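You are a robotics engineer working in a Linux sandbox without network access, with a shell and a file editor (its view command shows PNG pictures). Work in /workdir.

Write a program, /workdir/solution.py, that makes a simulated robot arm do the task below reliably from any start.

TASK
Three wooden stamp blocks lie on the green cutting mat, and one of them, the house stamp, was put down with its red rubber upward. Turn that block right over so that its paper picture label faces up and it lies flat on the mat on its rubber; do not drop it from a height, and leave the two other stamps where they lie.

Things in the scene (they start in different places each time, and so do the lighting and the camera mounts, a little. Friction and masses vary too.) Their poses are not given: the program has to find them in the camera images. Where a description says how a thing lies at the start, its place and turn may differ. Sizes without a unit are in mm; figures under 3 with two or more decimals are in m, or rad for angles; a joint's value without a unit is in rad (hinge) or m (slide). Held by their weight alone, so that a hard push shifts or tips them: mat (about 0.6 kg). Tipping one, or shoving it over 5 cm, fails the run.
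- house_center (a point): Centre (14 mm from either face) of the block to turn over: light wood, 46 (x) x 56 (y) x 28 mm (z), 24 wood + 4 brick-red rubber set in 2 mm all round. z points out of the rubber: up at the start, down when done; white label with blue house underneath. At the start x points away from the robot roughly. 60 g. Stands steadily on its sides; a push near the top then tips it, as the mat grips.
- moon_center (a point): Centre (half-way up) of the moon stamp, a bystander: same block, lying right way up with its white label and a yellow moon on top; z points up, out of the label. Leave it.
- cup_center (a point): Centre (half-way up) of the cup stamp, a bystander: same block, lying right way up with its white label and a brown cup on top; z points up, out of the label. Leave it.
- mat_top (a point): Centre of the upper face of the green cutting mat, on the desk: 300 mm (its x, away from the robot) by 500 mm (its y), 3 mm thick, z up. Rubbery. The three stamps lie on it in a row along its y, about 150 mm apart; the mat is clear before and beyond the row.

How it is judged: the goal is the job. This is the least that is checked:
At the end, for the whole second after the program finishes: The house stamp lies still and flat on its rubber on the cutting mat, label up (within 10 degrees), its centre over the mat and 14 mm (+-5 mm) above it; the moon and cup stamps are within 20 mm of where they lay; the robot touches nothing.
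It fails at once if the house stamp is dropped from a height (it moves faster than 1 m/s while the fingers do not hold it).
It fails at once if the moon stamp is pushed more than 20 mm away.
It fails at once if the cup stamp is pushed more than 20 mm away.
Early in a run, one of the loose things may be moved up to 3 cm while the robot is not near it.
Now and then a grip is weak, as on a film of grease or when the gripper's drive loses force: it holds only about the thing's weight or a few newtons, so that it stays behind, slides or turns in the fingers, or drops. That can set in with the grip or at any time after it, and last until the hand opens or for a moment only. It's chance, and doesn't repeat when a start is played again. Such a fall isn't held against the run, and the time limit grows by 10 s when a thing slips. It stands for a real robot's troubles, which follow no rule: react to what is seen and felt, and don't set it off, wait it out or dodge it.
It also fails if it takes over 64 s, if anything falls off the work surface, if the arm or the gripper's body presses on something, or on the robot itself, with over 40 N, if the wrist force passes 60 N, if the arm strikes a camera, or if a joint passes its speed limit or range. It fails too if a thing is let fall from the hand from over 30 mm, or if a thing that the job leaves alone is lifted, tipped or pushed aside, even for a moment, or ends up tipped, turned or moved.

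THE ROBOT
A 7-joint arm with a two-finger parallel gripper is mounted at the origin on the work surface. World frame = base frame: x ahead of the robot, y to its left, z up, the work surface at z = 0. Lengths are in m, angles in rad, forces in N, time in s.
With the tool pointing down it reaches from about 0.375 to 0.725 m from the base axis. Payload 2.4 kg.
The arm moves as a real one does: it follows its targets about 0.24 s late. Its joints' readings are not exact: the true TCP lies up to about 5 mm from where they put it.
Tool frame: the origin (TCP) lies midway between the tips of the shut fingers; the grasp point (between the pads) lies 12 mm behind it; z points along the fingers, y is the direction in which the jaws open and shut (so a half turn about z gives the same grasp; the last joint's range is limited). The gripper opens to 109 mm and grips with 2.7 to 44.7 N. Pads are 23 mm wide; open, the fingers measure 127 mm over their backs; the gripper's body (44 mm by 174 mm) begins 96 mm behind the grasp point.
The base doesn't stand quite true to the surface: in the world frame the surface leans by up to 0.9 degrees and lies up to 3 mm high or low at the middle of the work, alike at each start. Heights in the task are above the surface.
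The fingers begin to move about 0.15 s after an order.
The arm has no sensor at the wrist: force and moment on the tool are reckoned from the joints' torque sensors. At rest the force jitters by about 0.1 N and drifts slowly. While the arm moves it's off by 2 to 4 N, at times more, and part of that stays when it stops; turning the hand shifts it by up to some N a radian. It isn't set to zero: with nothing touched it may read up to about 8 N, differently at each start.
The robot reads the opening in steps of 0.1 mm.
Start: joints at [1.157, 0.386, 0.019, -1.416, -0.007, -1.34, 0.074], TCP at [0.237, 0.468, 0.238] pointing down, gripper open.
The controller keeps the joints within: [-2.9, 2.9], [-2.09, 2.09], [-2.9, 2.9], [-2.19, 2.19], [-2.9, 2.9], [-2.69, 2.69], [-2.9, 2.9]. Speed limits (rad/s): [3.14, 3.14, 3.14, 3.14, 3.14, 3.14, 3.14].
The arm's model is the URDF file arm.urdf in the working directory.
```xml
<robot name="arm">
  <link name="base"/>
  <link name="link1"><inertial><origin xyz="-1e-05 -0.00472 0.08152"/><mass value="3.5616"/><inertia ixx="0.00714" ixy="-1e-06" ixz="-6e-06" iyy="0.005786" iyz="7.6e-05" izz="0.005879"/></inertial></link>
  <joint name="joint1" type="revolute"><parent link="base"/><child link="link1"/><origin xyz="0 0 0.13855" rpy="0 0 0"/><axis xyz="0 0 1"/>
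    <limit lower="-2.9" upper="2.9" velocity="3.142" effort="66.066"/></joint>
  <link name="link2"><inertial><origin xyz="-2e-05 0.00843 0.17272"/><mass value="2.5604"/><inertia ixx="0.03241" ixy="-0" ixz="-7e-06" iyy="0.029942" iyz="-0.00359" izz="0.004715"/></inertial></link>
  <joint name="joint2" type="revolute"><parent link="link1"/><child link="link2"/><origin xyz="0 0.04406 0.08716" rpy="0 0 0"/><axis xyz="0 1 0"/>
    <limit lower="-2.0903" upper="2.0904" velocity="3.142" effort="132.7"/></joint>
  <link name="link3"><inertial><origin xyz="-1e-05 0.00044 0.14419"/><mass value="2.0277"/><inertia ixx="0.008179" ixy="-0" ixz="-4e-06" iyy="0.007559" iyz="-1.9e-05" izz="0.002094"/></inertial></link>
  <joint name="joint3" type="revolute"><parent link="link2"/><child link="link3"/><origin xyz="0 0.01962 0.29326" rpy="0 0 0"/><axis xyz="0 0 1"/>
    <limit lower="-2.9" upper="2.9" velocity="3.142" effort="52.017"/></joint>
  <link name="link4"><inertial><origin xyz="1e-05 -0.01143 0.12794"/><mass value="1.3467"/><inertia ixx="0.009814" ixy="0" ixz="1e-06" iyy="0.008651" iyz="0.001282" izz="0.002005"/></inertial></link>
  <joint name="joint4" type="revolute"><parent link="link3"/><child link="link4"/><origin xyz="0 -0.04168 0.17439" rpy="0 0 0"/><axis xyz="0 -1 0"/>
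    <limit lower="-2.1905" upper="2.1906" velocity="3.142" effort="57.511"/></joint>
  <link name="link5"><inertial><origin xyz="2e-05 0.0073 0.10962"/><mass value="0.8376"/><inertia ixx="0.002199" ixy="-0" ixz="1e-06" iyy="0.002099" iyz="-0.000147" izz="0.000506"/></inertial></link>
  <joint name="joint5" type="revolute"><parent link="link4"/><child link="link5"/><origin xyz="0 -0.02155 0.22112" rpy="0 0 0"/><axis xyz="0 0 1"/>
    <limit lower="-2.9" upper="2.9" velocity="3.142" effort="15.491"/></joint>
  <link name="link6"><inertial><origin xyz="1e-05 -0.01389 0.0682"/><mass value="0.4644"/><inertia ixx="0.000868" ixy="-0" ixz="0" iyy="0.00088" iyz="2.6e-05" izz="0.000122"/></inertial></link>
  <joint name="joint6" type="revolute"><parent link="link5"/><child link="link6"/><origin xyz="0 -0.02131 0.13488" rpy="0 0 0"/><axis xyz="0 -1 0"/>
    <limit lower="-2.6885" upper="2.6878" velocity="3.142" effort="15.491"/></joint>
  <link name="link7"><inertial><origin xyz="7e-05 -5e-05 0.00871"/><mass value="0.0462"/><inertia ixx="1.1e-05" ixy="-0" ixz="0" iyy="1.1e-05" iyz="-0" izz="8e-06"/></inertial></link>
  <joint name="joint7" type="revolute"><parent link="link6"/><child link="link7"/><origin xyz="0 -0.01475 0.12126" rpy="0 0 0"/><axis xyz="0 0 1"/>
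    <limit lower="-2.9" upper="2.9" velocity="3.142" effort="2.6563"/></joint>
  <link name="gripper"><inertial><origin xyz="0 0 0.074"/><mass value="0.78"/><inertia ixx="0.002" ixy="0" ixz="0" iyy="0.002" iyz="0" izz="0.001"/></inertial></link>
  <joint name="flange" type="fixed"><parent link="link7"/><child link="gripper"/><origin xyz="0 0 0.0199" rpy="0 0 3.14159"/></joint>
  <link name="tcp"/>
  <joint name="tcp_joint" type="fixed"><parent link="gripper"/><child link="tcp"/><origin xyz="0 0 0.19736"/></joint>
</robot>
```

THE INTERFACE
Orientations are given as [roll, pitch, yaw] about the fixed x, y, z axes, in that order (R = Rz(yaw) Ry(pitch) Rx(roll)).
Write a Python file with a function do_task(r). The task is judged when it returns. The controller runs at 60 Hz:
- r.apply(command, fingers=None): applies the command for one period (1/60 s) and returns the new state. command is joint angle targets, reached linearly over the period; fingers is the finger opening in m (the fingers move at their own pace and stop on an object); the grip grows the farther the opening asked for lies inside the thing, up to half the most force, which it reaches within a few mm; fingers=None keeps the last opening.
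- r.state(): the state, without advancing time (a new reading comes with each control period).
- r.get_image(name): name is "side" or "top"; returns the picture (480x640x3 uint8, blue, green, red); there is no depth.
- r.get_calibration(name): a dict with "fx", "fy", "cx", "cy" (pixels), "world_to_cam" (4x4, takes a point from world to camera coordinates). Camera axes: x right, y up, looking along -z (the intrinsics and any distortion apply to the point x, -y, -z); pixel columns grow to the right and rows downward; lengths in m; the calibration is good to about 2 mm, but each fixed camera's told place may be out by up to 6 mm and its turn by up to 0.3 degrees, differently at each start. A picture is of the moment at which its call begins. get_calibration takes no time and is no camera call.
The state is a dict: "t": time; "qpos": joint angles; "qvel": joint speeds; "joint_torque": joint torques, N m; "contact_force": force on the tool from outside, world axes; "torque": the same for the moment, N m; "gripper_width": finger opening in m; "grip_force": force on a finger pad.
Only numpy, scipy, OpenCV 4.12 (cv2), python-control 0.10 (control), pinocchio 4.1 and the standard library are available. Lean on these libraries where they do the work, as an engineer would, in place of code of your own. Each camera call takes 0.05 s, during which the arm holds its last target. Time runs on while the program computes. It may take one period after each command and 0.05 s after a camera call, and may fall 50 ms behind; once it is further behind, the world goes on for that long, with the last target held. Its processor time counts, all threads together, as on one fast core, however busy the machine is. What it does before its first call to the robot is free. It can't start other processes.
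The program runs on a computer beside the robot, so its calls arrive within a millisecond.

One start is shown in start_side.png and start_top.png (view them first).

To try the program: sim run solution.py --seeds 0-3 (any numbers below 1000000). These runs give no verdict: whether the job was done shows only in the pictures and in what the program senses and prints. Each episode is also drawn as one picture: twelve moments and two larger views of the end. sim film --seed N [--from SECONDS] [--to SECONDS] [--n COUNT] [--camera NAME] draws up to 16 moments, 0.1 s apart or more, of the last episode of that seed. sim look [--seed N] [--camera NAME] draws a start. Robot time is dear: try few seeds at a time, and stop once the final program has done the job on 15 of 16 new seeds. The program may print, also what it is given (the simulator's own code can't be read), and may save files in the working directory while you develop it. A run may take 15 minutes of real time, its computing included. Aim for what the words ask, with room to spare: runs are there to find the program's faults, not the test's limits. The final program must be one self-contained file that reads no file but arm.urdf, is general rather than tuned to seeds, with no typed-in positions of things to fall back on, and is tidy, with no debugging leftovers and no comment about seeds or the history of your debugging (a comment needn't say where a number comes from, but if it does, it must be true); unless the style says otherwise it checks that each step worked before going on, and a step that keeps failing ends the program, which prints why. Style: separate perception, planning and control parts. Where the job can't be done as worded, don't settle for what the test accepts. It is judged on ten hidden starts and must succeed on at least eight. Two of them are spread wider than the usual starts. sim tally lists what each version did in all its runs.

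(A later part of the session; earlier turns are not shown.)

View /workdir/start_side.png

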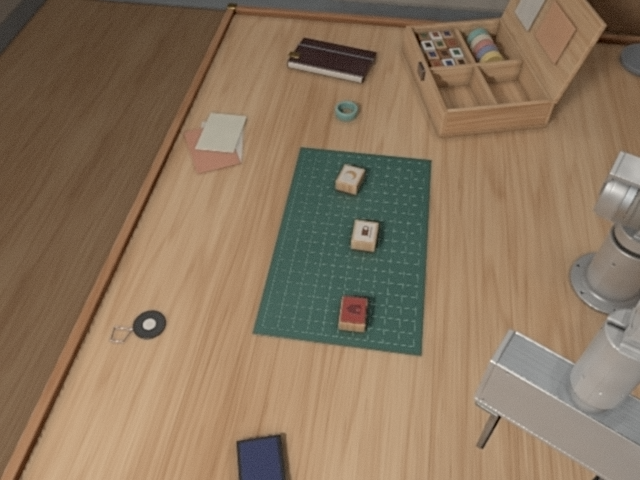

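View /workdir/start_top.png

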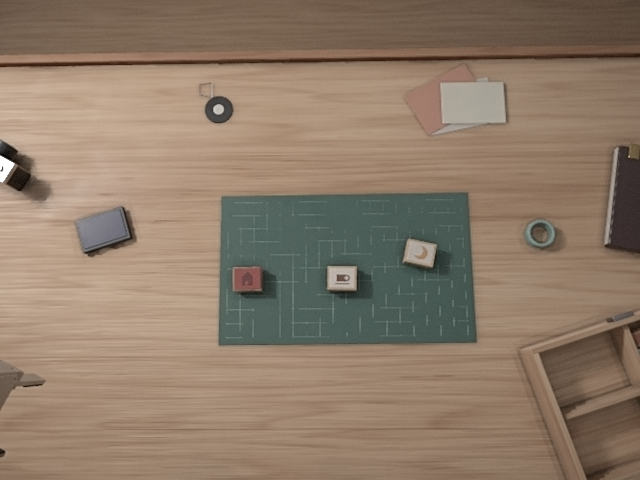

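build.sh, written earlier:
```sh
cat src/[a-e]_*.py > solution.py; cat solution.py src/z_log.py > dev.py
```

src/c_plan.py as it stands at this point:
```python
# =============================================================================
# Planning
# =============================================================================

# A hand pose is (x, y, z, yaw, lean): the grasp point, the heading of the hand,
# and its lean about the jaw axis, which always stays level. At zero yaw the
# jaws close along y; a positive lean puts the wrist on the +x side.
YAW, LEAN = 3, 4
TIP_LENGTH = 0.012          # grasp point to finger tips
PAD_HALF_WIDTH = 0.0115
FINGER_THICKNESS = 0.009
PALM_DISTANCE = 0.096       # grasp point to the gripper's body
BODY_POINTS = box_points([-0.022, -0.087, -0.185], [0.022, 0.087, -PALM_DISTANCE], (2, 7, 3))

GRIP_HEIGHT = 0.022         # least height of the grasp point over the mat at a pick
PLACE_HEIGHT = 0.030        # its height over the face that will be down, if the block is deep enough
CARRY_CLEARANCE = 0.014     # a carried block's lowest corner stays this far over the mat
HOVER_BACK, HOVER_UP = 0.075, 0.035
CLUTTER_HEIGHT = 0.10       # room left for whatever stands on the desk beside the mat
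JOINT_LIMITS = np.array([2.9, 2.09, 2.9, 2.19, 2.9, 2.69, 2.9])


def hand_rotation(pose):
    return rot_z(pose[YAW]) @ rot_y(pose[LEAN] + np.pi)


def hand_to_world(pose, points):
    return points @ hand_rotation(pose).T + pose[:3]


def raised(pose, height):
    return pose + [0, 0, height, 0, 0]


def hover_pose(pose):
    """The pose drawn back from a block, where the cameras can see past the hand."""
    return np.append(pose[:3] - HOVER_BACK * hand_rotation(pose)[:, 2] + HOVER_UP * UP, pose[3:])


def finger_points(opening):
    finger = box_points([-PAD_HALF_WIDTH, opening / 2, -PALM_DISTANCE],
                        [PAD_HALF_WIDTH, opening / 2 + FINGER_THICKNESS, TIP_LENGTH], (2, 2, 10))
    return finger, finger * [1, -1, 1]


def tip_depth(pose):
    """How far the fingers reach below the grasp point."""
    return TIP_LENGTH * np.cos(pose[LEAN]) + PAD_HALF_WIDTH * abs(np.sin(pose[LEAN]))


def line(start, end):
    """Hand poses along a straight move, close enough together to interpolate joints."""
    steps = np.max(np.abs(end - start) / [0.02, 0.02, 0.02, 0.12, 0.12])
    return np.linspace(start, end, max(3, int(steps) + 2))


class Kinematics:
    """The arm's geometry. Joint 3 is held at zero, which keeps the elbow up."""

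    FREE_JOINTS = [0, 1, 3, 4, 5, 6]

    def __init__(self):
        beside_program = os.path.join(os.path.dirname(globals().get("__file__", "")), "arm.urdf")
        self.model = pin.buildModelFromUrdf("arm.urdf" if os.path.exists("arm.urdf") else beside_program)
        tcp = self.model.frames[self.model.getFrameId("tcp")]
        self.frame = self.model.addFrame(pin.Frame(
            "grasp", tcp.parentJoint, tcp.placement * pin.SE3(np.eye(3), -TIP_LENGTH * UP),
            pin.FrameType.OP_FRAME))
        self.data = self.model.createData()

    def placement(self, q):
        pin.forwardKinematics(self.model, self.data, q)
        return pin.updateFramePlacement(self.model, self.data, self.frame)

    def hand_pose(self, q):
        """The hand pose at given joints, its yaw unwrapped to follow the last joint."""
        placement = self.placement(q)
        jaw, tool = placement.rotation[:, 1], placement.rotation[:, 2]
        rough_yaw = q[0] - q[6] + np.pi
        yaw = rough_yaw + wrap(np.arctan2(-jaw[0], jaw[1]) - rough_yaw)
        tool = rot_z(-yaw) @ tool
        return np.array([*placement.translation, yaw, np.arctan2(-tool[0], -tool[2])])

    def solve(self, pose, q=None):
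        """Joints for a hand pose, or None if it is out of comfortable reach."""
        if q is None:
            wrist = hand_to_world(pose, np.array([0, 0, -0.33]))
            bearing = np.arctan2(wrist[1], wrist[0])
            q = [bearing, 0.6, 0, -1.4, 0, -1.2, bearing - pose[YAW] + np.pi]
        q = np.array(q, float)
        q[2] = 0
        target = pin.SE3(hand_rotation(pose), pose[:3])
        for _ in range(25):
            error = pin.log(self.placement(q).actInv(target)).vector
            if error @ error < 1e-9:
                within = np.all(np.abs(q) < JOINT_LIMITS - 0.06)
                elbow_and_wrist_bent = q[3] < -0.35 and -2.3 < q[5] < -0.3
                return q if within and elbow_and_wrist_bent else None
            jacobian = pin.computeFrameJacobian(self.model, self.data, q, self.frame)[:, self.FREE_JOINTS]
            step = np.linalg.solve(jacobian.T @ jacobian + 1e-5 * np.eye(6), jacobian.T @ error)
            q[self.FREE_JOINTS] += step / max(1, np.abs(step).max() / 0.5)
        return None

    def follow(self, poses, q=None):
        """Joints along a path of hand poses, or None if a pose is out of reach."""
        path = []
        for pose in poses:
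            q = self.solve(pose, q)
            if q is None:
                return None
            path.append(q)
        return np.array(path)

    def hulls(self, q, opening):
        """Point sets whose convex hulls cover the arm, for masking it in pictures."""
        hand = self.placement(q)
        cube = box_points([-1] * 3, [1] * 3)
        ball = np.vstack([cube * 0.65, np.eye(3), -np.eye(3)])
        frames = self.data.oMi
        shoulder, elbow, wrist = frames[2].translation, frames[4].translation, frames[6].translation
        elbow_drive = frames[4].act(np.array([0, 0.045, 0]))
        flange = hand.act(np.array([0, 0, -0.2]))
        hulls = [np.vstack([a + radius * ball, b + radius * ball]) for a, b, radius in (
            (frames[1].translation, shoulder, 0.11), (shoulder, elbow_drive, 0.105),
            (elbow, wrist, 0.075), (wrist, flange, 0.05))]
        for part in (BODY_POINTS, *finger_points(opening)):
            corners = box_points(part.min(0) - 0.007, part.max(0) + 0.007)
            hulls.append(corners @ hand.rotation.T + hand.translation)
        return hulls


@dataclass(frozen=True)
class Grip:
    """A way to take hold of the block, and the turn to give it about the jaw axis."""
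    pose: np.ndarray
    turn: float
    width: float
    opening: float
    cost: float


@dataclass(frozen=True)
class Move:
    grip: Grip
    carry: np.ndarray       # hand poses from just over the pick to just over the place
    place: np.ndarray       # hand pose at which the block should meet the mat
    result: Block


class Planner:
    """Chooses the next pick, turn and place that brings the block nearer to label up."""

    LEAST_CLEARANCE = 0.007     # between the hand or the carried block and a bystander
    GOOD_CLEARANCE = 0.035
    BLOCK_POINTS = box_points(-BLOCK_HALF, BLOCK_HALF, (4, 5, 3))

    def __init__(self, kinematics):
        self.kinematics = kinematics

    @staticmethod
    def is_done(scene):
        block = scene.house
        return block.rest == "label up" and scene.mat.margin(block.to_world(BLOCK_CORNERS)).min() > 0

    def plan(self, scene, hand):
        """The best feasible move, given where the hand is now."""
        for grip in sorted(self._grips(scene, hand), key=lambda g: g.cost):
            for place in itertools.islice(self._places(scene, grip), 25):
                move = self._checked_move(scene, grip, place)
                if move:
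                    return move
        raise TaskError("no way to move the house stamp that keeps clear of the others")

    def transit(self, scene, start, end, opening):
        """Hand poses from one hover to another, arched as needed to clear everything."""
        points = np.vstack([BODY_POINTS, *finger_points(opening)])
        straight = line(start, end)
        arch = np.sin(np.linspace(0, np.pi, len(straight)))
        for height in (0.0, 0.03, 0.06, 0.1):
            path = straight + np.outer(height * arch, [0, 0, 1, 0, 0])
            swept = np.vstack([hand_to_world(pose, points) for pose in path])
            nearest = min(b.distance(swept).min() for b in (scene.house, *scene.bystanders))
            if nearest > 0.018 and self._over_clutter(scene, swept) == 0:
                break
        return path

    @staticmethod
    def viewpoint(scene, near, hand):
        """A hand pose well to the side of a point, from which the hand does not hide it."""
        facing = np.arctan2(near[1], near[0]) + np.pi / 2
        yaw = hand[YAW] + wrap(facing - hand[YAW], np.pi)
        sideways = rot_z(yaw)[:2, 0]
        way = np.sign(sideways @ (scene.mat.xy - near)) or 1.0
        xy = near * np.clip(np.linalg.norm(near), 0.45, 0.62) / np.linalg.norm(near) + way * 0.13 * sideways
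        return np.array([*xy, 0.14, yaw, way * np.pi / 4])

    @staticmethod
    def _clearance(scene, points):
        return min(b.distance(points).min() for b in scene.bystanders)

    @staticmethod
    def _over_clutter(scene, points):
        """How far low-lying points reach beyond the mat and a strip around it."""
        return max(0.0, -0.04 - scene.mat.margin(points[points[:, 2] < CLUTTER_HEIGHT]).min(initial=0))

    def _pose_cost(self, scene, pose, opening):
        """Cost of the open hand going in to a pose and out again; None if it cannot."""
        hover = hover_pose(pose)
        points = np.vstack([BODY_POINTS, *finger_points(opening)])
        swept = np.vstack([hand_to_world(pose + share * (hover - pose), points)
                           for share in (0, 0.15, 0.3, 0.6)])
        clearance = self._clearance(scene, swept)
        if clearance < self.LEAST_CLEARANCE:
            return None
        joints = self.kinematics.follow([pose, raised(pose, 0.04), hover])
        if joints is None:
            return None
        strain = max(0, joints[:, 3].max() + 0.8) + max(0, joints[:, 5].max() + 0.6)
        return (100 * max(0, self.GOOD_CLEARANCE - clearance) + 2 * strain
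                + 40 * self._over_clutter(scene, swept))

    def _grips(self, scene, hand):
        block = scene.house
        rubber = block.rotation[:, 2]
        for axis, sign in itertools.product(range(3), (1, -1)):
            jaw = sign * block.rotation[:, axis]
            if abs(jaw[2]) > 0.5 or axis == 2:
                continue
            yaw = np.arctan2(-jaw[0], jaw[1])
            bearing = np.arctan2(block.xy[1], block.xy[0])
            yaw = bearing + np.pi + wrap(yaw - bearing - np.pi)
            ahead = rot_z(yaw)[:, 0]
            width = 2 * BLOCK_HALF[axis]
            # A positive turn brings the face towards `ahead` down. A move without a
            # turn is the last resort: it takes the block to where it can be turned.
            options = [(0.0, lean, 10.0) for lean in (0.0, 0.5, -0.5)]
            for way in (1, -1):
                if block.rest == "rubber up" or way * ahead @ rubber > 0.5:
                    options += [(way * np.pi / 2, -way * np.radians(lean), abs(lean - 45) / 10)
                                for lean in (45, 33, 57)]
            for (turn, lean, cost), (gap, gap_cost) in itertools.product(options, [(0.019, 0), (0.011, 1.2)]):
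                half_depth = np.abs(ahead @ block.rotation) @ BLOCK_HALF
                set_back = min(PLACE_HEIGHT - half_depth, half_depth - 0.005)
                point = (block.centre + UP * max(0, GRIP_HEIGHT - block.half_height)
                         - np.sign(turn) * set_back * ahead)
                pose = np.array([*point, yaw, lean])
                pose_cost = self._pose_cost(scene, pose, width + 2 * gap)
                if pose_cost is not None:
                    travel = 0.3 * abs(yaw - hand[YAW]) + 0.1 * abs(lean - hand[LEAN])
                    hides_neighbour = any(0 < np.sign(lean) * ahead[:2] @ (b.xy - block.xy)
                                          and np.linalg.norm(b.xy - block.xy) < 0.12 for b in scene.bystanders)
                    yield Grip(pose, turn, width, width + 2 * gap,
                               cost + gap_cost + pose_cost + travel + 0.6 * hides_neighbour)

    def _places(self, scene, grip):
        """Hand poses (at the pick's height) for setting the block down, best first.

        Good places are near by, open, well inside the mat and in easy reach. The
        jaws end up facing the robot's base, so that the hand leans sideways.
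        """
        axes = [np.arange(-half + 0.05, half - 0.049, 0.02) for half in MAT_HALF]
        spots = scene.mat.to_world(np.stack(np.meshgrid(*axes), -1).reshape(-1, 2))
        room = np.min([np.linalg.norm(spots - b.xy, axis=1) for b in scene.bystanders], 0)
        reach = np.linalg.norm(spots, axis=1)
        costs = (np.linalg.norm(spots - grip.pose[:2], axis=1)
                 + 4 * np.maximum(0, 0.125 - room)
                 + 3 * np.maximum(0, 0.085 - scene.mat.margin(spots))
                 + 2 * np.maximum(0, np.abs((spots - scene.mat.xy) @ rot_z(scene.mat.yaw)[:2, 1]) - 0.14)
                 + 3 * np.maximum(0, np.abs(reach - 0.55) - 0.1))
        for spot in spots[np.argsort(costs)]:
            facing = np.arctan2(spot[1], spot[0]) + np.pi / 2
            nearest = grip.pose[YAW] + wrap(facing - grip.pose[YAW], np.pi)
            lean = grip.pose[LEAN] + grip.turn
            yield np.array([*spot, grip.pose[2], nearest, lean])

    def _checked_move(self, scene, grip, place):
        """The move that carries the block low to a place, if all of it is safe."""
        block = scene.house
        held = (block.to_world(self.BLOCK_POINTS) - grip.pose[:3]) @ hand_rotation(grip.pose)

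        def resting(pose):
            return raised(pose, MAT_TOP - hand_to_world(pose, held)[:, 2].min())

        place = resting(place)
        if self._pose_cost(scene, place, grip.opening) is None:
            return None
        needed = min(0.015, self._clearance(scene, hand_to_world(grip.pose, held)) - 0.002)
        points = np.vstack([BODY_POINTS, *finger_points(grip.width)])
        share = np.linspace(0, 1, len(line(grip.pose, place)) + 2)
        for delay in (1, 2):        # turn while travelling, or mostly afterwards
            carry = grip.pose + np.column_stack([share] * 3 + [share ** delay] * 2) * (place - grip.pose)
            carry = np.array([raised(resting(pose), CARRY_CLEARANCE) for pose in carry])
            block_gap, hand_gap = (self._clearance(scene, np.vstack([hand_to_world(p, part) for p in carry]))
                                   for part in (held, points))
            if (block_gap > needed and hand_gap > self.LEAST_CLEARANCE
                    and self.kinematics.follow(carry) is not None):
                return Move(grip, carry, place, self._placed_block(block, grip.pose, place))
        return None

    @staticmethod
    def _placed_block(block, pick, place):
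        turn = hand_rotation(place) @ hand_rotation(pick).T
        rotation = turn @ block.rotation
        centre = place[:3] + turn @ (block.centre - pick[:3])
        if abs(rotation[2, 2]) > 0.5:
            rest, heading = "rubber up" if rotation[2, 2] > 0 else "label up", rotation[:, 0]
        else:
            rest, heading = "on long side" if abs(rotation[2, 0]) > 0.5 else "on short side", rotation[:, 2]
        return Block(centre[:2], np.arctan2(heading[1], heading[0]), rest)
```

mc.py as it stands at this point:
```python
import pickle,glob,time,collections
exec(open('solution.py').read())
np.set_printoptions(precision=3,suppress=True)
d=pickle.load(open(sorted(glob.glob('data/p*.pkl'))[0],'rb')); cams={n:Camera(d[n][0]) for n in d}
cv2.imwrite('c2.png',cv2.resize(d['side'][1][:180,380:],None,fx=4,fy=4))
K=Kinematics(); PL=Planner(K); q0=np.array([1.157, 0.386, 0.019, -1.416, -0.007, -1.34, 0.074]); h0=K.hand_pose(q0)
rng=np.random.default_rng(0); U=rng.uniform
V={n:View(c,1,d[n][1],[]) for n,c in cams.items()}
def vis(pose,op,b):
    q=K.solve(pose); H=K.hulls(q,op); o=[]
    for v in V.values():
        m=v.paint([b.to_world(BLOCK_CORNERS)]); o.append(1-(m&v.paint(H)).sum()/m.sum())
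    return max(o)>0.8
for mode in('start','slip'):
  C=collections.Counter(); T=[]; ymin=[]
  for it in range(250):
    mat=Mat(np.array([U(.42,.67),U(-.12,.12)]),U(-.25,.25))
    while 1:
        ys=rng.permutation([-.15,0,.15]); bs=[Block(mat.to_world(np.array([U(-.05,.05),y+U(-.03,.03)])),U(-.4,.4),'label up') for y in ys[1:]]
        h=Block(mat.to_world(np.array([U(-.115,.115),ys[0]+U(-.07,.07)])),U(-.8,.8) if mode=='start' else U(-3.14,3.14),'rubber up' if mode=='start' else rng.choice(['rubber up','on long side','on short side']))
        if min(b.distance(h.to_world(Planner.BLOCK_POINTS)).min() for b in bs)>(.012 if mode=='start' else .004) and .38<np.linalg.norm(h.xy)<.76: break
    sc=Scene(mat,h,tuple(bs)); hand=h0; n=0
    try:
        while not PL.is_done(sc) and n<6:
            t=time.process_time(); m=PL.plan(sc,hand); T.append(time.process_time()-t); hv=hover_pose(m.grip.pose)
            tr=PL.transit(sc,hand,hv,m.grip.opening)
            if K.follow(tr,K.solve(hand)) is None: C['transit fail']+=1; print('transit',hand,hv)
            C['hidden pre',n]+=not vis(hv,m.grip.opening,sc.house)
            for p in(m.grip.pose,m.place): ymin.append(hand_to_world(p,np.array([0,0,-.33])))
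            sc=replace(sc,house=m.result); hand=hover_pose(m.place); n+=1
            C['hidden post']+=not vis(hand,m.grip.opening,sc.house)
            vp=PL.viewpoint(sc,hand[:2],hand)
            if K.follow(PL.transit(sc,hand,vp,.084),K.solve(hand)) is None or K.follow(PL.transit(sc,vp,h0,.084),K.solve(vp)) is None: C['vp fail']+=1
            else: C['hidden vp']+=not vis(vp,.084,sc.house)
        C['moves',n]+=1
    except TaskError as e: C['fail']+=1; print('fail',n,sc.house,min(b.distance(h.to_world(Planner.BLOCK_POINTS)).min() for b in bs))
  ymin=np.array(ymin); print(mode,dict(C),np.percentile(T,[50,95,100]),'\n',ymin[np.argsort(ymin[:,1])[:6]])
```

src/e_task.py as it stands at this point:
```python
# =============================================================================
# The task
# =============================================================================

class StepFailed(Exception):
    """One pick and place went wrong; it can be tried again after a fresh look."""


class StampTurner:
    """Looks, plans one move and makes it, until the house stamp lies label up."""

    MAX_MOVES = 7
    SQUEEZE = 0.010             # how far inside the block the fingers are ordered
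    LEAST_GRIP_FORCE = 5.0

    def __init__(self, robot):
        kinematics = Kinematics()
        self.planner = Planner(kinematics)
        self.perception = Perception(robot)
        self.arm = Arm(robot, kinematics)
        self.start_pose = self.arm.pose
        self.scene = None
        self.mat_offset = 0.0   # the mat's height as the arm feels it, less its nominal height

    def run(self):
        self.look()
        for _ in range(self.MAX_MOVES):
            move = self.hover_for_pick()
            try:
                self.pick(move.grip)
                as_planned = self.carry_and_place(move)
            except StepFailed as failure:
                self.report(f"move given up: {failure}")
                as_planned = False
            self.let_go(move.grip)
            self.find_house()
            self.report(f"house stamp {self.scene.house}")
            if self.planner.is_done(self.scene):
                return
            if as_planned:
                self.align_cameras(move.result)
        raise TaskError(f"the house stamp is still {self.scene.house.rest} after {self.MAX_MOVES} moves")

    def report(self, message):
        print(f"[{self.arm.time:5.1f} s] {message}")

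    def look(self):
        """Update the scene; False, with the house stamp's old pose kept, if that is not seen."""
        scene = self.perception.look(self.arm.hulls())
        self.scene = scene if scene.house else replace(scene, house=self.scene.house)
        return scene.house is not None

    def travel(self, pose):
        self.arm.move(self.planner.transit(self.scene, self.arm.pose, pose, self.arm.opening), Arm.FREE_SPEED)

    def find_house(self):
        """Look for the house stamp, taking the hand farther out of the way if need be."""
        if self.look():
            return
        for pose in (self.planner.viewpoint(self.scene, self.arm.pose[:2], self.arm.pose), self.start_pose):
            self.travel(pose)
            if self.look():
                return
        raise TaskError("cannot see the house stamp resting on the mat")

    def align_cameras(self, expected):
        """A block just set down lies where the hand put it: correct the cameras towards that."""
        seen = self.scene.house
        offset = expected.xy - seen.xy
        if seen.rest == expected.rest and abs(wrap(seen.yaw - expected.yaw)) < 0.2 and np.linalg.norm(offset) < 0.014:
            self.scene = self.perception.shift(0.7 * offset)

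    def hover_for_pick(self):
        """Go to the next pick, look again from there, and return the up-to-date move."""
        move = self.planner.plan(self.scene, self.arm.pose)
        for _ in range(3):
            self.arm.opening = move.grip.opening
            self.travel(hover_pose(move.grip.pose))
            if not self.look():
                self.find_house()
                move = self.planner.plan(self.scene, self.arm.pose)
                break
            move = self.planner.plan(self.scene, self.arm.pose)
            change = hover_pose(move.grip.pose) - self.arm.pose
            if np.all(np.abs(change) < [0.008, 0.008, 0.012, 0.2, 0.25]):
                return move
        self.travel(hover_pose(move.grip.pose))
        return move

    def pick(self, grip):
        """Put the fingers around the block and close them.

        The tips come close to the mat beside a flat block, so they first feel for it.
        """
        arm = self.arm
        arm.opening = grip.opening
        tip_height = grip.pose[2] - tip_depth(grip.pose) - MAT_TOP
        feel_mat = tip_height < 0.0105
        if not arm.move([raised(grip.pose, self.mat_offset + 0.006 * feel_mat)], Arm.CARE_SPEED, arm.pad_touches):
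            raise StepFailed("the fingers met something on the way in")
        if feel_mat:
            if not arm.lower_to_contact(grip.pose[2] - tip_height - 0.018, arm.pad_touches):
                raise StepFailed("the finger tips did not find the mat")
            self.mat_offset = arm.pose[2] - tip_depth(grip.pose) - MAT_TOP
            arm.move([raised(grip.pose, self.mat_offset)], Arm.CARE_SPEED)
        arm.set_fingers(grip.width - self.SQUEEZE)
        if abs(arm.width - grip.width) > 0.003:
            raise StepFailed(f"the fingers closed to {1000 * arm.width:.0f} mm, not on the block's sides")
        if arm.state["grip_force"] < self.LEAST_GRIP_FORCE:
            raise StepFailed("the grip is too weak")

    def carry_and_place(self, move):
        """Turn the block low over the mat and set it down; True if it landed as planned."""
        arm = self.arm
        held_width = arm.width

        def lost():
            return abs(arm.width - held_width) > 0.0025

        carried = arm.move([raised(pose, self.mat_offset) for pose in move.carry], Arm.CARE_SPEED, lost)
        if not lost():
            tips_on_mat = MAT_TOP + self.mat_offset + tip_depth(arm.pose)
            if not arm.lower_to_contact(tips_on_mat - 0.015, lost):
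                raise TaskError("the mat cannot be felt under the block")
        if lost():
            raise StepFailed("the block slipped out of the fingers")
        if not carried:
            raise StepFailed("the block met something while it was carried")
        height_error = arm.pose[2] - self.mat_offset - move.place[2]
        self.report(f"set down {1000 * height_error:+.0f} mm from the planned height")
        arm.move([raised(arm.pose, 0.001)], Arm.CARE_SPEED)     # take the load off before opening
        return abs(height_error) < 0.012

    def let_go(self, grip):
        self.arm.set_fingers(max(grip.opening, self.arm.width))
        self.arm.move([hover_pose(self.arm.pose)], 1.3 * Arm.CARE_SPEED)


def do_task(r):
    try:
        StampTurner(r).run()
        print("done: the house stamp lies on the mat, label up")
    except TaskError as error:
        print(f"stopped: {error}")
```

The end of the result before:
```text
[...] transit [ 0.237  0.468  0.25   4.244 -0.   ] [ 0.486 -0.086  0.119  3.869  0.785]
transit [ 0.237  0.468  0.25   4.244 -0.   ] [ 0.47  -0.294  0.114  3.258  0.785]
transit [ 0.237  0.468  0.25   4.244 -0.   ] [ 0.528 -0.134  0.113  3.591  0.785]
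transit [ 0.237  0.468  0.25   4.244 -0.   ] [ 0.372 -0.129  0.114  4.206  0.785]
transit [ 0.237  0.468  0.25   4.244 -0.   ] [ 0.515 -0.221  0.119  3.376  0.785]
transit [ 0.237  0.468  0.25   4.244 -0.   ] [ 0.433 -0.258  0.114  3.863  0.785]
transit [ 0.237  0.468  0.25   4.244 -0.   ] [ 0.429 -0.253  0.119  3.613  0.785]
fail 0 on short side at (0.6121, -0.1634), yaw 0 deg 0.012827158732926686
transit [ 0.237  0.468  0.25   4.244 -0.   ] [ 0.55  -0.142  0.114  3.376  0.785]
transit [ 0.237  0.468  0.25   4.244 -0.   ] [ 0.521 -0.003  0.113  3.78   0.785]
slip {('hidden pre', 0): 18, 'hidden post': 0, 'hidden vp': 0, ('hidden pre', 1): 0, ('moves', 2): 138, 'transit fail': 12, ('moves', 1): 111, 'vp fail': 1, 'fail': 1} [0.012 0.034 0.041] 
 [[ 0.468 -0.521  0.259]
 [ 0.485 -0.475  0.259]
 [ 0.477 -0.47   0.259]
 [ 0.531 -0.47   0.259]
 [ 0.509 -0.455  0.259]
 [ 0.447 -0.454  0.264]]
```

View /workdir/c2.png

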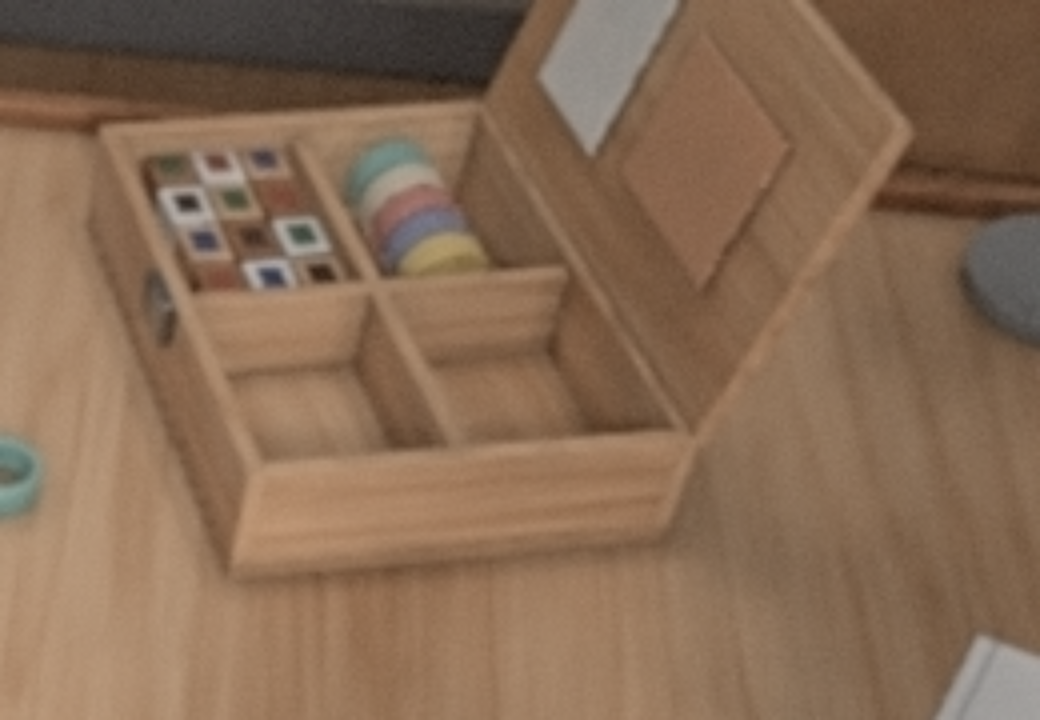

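```bash
cd /workdir; python3 - <<'E'
s=open('src/c_plan.py').read()
old=s[s.index("    def transit("):s.index("    @staticmethod\n    def viewpoint")]
new='''    def transit(self, scene, start, end, opening):
        """Hand poses from one hover to another: round the base, arched to clear everything."""
        points = np.vstack([BODY_POINTS, *finger_points(opening)])
        path = line(start, end)
        share = np.linspace(0, 1, len(path))
        first, last = (np.array([np.hypot(*p[:2]), np.arctan2(p[1], p[0])]) for p in (start, end))
        radius, bearing = np.linspace(first, last, len(path)).T
        bow = np.sin(np.pi * share)
        for height, outward, delay in itertools.product((0, 0.03, 0.06, 0.1), (0, 0.06, -0.06), (1, 3, 0.5)):
            path[:, 0], path[:, 1] = (radius + outward * bow) * [np.cos(bearing), np.sin(bearing)]
            path[:, 2] = start[2] + share * (end[2] - start[2]) + height * bow
            path[:, LEAN] = start[LEAN] + share ** delay * (end[LEAN] - start[LEAN])
            swept = np.array([hand_to_world(pose, points) for pose in path])
            gaps = np.min([b.distance(swept).min(1) for b in (scene.house, *scene.bystanders)], 0)
            if (gaps.min() > min(0.018, gaps[0] - 0.002, gaps[-1] - 0.002)
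                    and self._over_clutter(scene, swept) <= self._over_clutter(scene, swept[[0, -1]])
                    and self.kinematics.follow(path) is not None):
                return path
        raise TaskError("no clear path for the hand")

'''
s=s.replace(old,new).replace("points[points[:, 2] < CLUTTER_HEIGHT]","points[points[..., 2] < CLUTTER_HEIGHT]")
open('src/c_plan.py','w').write(s)
s=open('mc.py').read().replace("print('fail',n,","print('fail',e,n,")
s+='''
c=cams['side']; px=lambda u,v:np.array([380+u/4,v/4])
b=c.to_plane(px(235,575),0); print(b,[(z,np.linalg.norm(c.to_plane(px(260,465),z)-b).round(3)) for z in(.06,.07,.08,.09,.1)], c.to_plane(px(665,535),0),[(z,c.to_plane(px(905,130),z)) for z in (.2,.25,.3)])
'''
open('mc.py','w').write(s)
E
sh build.sh; python3 mc.py
```

```text
fail no clear path for the hand 0 rubber up at (0.5870, 0.2686), yaw 38 deg 0.1574418346683964
start {('hidden pre', 0): 0, 'hidden post': 0, 'hidden vp': 0, ('hidden pre', 1): 0, ('moves', 2): 249, 'fail': 1} [0.02  0.037 0.041] 
 [[ 0.444 -0.516  0.258]
 [ 0.494 -0.491  0.258]
 [ 0.487 -0.483  0.264]
 [ 0.36  -0.473  0.266]
 [ 0.45  -0.471  0.258]
 [ 0.31  -0.469  0.264]]
fail no way to move the house stamp that keeps clear of the others 0 on short side at (0.6121, -0.1634), yaw 0 deg 0.012827158732926686
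slip {('hidden pre', 0): 18, 'hidden post': 0, 'hidden vp': 0, ('hidden pre', 1): 0, ('moves', 2): 138, ('moves', 1): 111, 'fail': 1} [0.013 0.035 0.041] 
 [[ 0.468 -0.521  0.259]
 [ 0.485 -0.475  0.259]
 [ 0.477 -0.47   0.259]
 [ 0.531 -0.47   0.259]
 [ 0.509 -0.455  0.259]
 [ 0.447 -0.454  0.264]]
[ 0.325 -0.366] [(0.06, np.float64(0.024)), (0.07, np.float64(0.011)), (0.08, np.float64(0.002)), (0.09, np.float64(0.015)), (0.1, np.float64(0.028))] [ 0.078 -0.449] [(0.2, array([ 0.001, -0.568])), (0.25, array([ 0.032, -0.478])), (0.3, array([ 0.063, -0.387]))]
```

```bash
cd /workdir; python3 - <<'E'
s=open('src/c_plan.py').read()
s=s.replace("if abs(jaw[2]) > 0.5 or axis == 2:","if abs(jaw[2]) > 0.5:")
s=s.replace('''            for place in itertools.islice(self._places(scene, grip), 25):
''','''            if self.transit(scene, hand, hover_pose(grip.pose), grip.opening) is None:
                continue
            for place in itertools.islice(self._places(scene, grip), 25):
''')
s=s.replace('''        raise TaskError("no clear path for the hand")
''','''        return None
''').replace('''"""Hand poses from one hover to another: round the base, arched to clear everything."""''','''"""Hand poses from one hover to another, round the base and clear of everything; or None."""''')
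open('src/c_plan.py','w').write(s)
s=open('src/e_task.py').read()
s=s.replace('''        self.arm.move(self.planner.transit(self.scene, self.arm.pose, pose, self.arm.opening), Arm.FREE_SPEED)
''','''        """Take the empty hand to a pose; False if there is no clear path to it."""
        path = self.planner.transit(self.scene, self.arm.pose, pose, self.arm.opening)
        return path is not None and self.arm.move(path, Arm.FREE_SPEED)
''').replace('''            self.travel(pose)
            if self.look():''','''            if self.travel(pose) and self.look():''')
old=s[s.index("        move = self.planner.plan(self.scene, self.arm.pose)\n        for"):s.index("    def pick(")]
s=s.replace(old,'''        looked_from_hover = False
        for _ in range(4):
            move = self.planner.plan(self.scene, self.arm.pose)
            hover = hover_pose(move.grip.pose)
            self.arm.opening = move.grip.opening
            if looked_from_hover and np.all(np.abs(hover - self.arm.pose) < self.HOVER_TOLERANCE):
                return move
            if not self.travel(hover):
                raise TaskError("no clear path to the house stamp")
            if looked_from_hover is None:
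                return move
            looked_from_hover = True
        
''')
s=s[:s.index("        looked_from_hover = False")]+'''        move = self.plan_and_hover()
        for _ in range(3):
            if not self.look():
                self.find_house()
                return self.plan_and_hover()
            move = self.planner.plan(self.scene, self.arm.pose)
            if np.all(np.abs(hover_pose(move.grip.pose) - self.arm.pose) < self.HOVER_TOLERANCE):
                return move
            move = self.plan_and_hover()
        return move

    def plan_and_hover(self):
        move = self.planner.plan(self.scene, self.arm.pose)
        self.arm.opening = move.grip.opening
        if not self.travel(hover_pose(move.grip.pose)):
            raise TaskError("no clear path to the house stamp")
        return move

'''+s[s.index("    def pick("):]
s=s.replace("    LEAST_GRIP_FORCE = 5.0\n","    LEAST_GRIP_FORCE = 5.0\n    HOVER_TOLERANCE = [0.008, 0.008, 0.012, 0.2, 0.25]     # near enough to go straight in from\n")
s=s.replace("        move = self.plan_and_hover()\n        for _ in range(3):","        move = self.plan_and_hover()\n        for _ in range(3):")
open('src/e_task.py','w').write(s)
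s=open('mc.py').read().replace("if K.follow(PL.transit(sc,hand,vp,.084),K.solve(hand)) is None or K.follow(PL.transit(sc,vp,h0,.084),K.solve(vp)) is None","if PL.transit(sc,hand,vp,.084) is None or PL.transit(sc,vp,h0,.084) is None")
open('mc.py','w').write(s)
E
sh build.sh; python3 mc.py | grep -v '^ '; sim run dev.py --seeds 1-4
```

```text
start {('hidden pre', 0): 0, 'hidden post': 0, 'hidden vp': 0, ('hidden pre', 1): 0, ('moves', 2): 250} [0.022 0.04  0.086] 
slip {('hidden pre', 0): 6, 'hidden post': 0, 'hidden vp': 0, ('hidden pre', 1): 0, ('hidden pre', 2): 0, ('hidden pre', 3): 0, ('hidden pre', 4): 0, ('hidden pre', 5): 0, ('moves', 6): 42, ('moves', 1): 111, ('moves', 2): 97} [0.018 0.036 0.044] 
[ 0.325 -0.366] [(0.06, np.float64(0.024)), (0.07, np.float64(0.011)), (0.08, np.float64(0.002)), (0.09, np.float64(0.015)), (0.1, np.float64(0.028))] [ 0.078 -0.449] [(0.2, array([ 0.001, -0.568])), (0.25, array([ 0.032, -0.478])), (0.3, array([ 0.063, -0.387]))]
seed 1: ran (29.25 s, 2.35 s of it while the program computed)
  peaks (forces smoothed over 0.04 s; joint_speed as a share of its limit): {'wrist_N': 6.86, 'joint_speed': 0.52}
  printed:
    data/r1799224075.739.pkl
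       look 0.6 rubber up at (0.6716, -0.0553), yaw 25 deg | [643  37]4 [612 196]6 [642.  46.]
       look 4.6 rubber up at (0.6714, -0.0542), yaw 24 deg | [643  37]4 [611 193]8 [642.  46.]
       picked 8.8 [ 0.671 -0.052  0.025  5.131 -0.785] 0.08399999999999999 dz -3.0
    [ 12.6 s] set down +7 mm from the planned height
       look 15.8 on short side at (0.6321, -0.0881), yaw 262 deg | [643  37]4 [612 196]6 [642.  46.]
    [ 15.2 s] house stamp on short side at (0.6321, -0.0881), yaw 262 deg
       shift [4.1 0.5]
       look 18.4 on short side at (0.6355, -0.0871), yaw -96 deg | [646  37]4 [614 194]8 [645.  46.]
       picked 20.8 [ 0.636 -0.078  0.031  4.608 -0.785] 0.08399999999999999 dz -3.0
    [ 24.7 s] set down +4 mm from the planned height
       look 27.9 label up at (0.6358, -0.0944), yaw -8 deg | [646  37]4 [615 196]6 [645.  46.]
    [ 27.3 s] house stamp label up at (0.6358, -0.0944), yaw -8 deg
    done: the house stamp lies on the mat, label up
seed 2: ran (29.61 s, 2.27 s of it while the program computed)
  peaks (forces smoothed over 0.04 s; joint_speed as a share of its limit): {'wrist_N': 7.38, 'joint_speed': 0.56}
  printed:
    data/r1799224075.691.pkl
       look 0.6 rubber up at (0.6931, 0.0599), yaw 0 deg | [624 182]-15 [ 612 -117]-2 [620.  30.]
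       look 4.6 rubber up at (0.6931, 0.0599), yaw 0 deg | [624 182]-15 [ 612 -116]-2 [621.  30.]
       picked 8.8 [0.693 0.058 0.025 4.712 0.785] 0.08399999999999999 dz -1.9
    [ 12.9 s] set down +2 mm from the planned height
       look 16.0 on short side at (0.6506, 0.0412), yaw 93 deg | [624 182]-15 [ 612 -117]-2 [620.  30.]
    [ 15.5 s] house stamp on short side at (0.6506, 0.0412), yaw 93 deg
       shift [-7.8 -0.9]
       look 18.7 on short side at (0.6448, 0.0402), yaw 93 deg | [619 181]-15 [ 606 -117]-2 [615.  30.]
       picked 21.0 [0.645 0.031 0.031 4.765 0.785] 0.08399999999999999 dz -1.9
    [ 25.1 s] set down +2 mm from the planned height
       look 28.3 label up at (0.6374, 0.0277), yaw 2 deg | [619 181]-15 [ 606 -117]-2 [615.  29.]
    [ 27.8 s] house stamp label up at (0.6374, 0.0277), yaw 2 deg
    done: the house stamp lies on the mat, label up
seed 3: ran (34.54 s, 2.88 s of it while the program computed)
  peaks (forces smoothed over 0.04 s; joint_speed as a share of its limit): {'wrist_N': 5.89, 'joint_speed': 0.54}
  printed:
    data/r1799224075.690.pkl
       look 0.6 rubber up at (0.6057, 0.0288), yaw -2 deg | [ 530 -205]14 [580 -59]3 [564. -53.]
       look 4.1 rubber up at (0.6057, 0.0301), yaw 0 deg | [ 530 -205]14 [579 -59]2 [564. -53.]
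       picked 8.2 [ 0.606  0.032  0.025  4.712 -0.785] 0.08399999999999999 dz -1.7
    [ 12.8 s] set down -4 mm from the planned height
       look 15.8 on short side at (0.6045, 0.0683), yaw -84 deg | [ 529 -206]14 [579 -59]2 [564. -53.]
    [ 15.3 s] house stamp on short side at (0.6045, 0.0683), yaw -84 deg
       shift [-3.3  7.6]
       look 18.5 on short side at (0.6024, 0.0741), yaw 96 deg | [ 528 -200]14 [577 -54]2 [562. -48.]
       look 21.1 on short side at (0.6022, 0.0736), yaw -84 deg | [ 527 -201]14 [577 -54]2 [562. -48.]
       look 23.7 on short side at (0.6026, 0.0750), yaw -84 deg | [ 528 -199]14 [577 -54]2 [562. -48.]
       picked 26.1 [ 0.602  0.084  0.031  4.817 -0.785] 0.08399999999999999 dz -1.7
    [ 30.1 s] set down +2 mm from the planned height
       look 33.2 label up at (0.6004, 0.0916), yaw 8 deg | [ 526 -200]14 [577 -54]2 [562. -48.]
    [ 32.7 s] house stamp label up at (0.6004, 0.0916), yaw 8 deg
    done: the house stamp lies on the mat, label up
seed 4: ran (29.94 s, 2.39 s of it while the program computed)
  peaks (forces smoothed over 0.04 s; joint_speed as a share of its limit): {'wrist_N': 7.6, 'joint_speed': 0.55}
  printed:
    data/r1799224075.703.pkl
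       look 0.6 rubber up at (0.5509, -0.2194), yaw -25 deg | [543 -64]-8 [522  91]-4 [518. -62.]
       look 4.9 rubber up at (0.5505, -0.2192), yaw -25 deg | [544 -64]-8 [521  90]-4 [517. -62.]
       picked 9.1 [ 0.551 -0.217  0.025  4.267 -0.785] 0.08399999999999999 dz -2.2
    [ 13.3 s] set down +0 mm from the planned height
       look 16.4 on short side at (0.5449, -0.1992), yaw 252 deg | [543 -64]-8 [522  91]-4 [518. -62.]
    [ 15.9 s] house stamp on short side at (0.5449, -0.1992), yaw 252 deg
       shift [3.4 1.9]
       look 19.1 on short side at (0.5469, -0.1974), yaw 250 deg | [546 -63]-8 [524  91]-4 [520. -61.]
       picked 21.5 [ 0.55  -0.189  0.031  4.372 -0.785] 0.08399999999999999 dz -2.2
    [ 25.4 s] set down +3 mm from the planned height
       look 28.6 label up at (0.5469, -0.2025), yaw -20 deg | [546 -63]-8 [524  92]-4 [520. -60.]
    [ 28.0 s] house stamp label up at (0.5469, -0.2025), yaw -20 deg
    done: the house stamp lies on the mat, label up
seed 1 drawn, picture: /workdir/pics/film_19_1.png
seed 2 drawn, picture: /workdir/pics/film_19_2.png
seed 3 drawn, picture: /workdir/pics/film_19_3.png
seed 4 drawn, picture: /workdir/pics/film_19_4.png
4 run
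```

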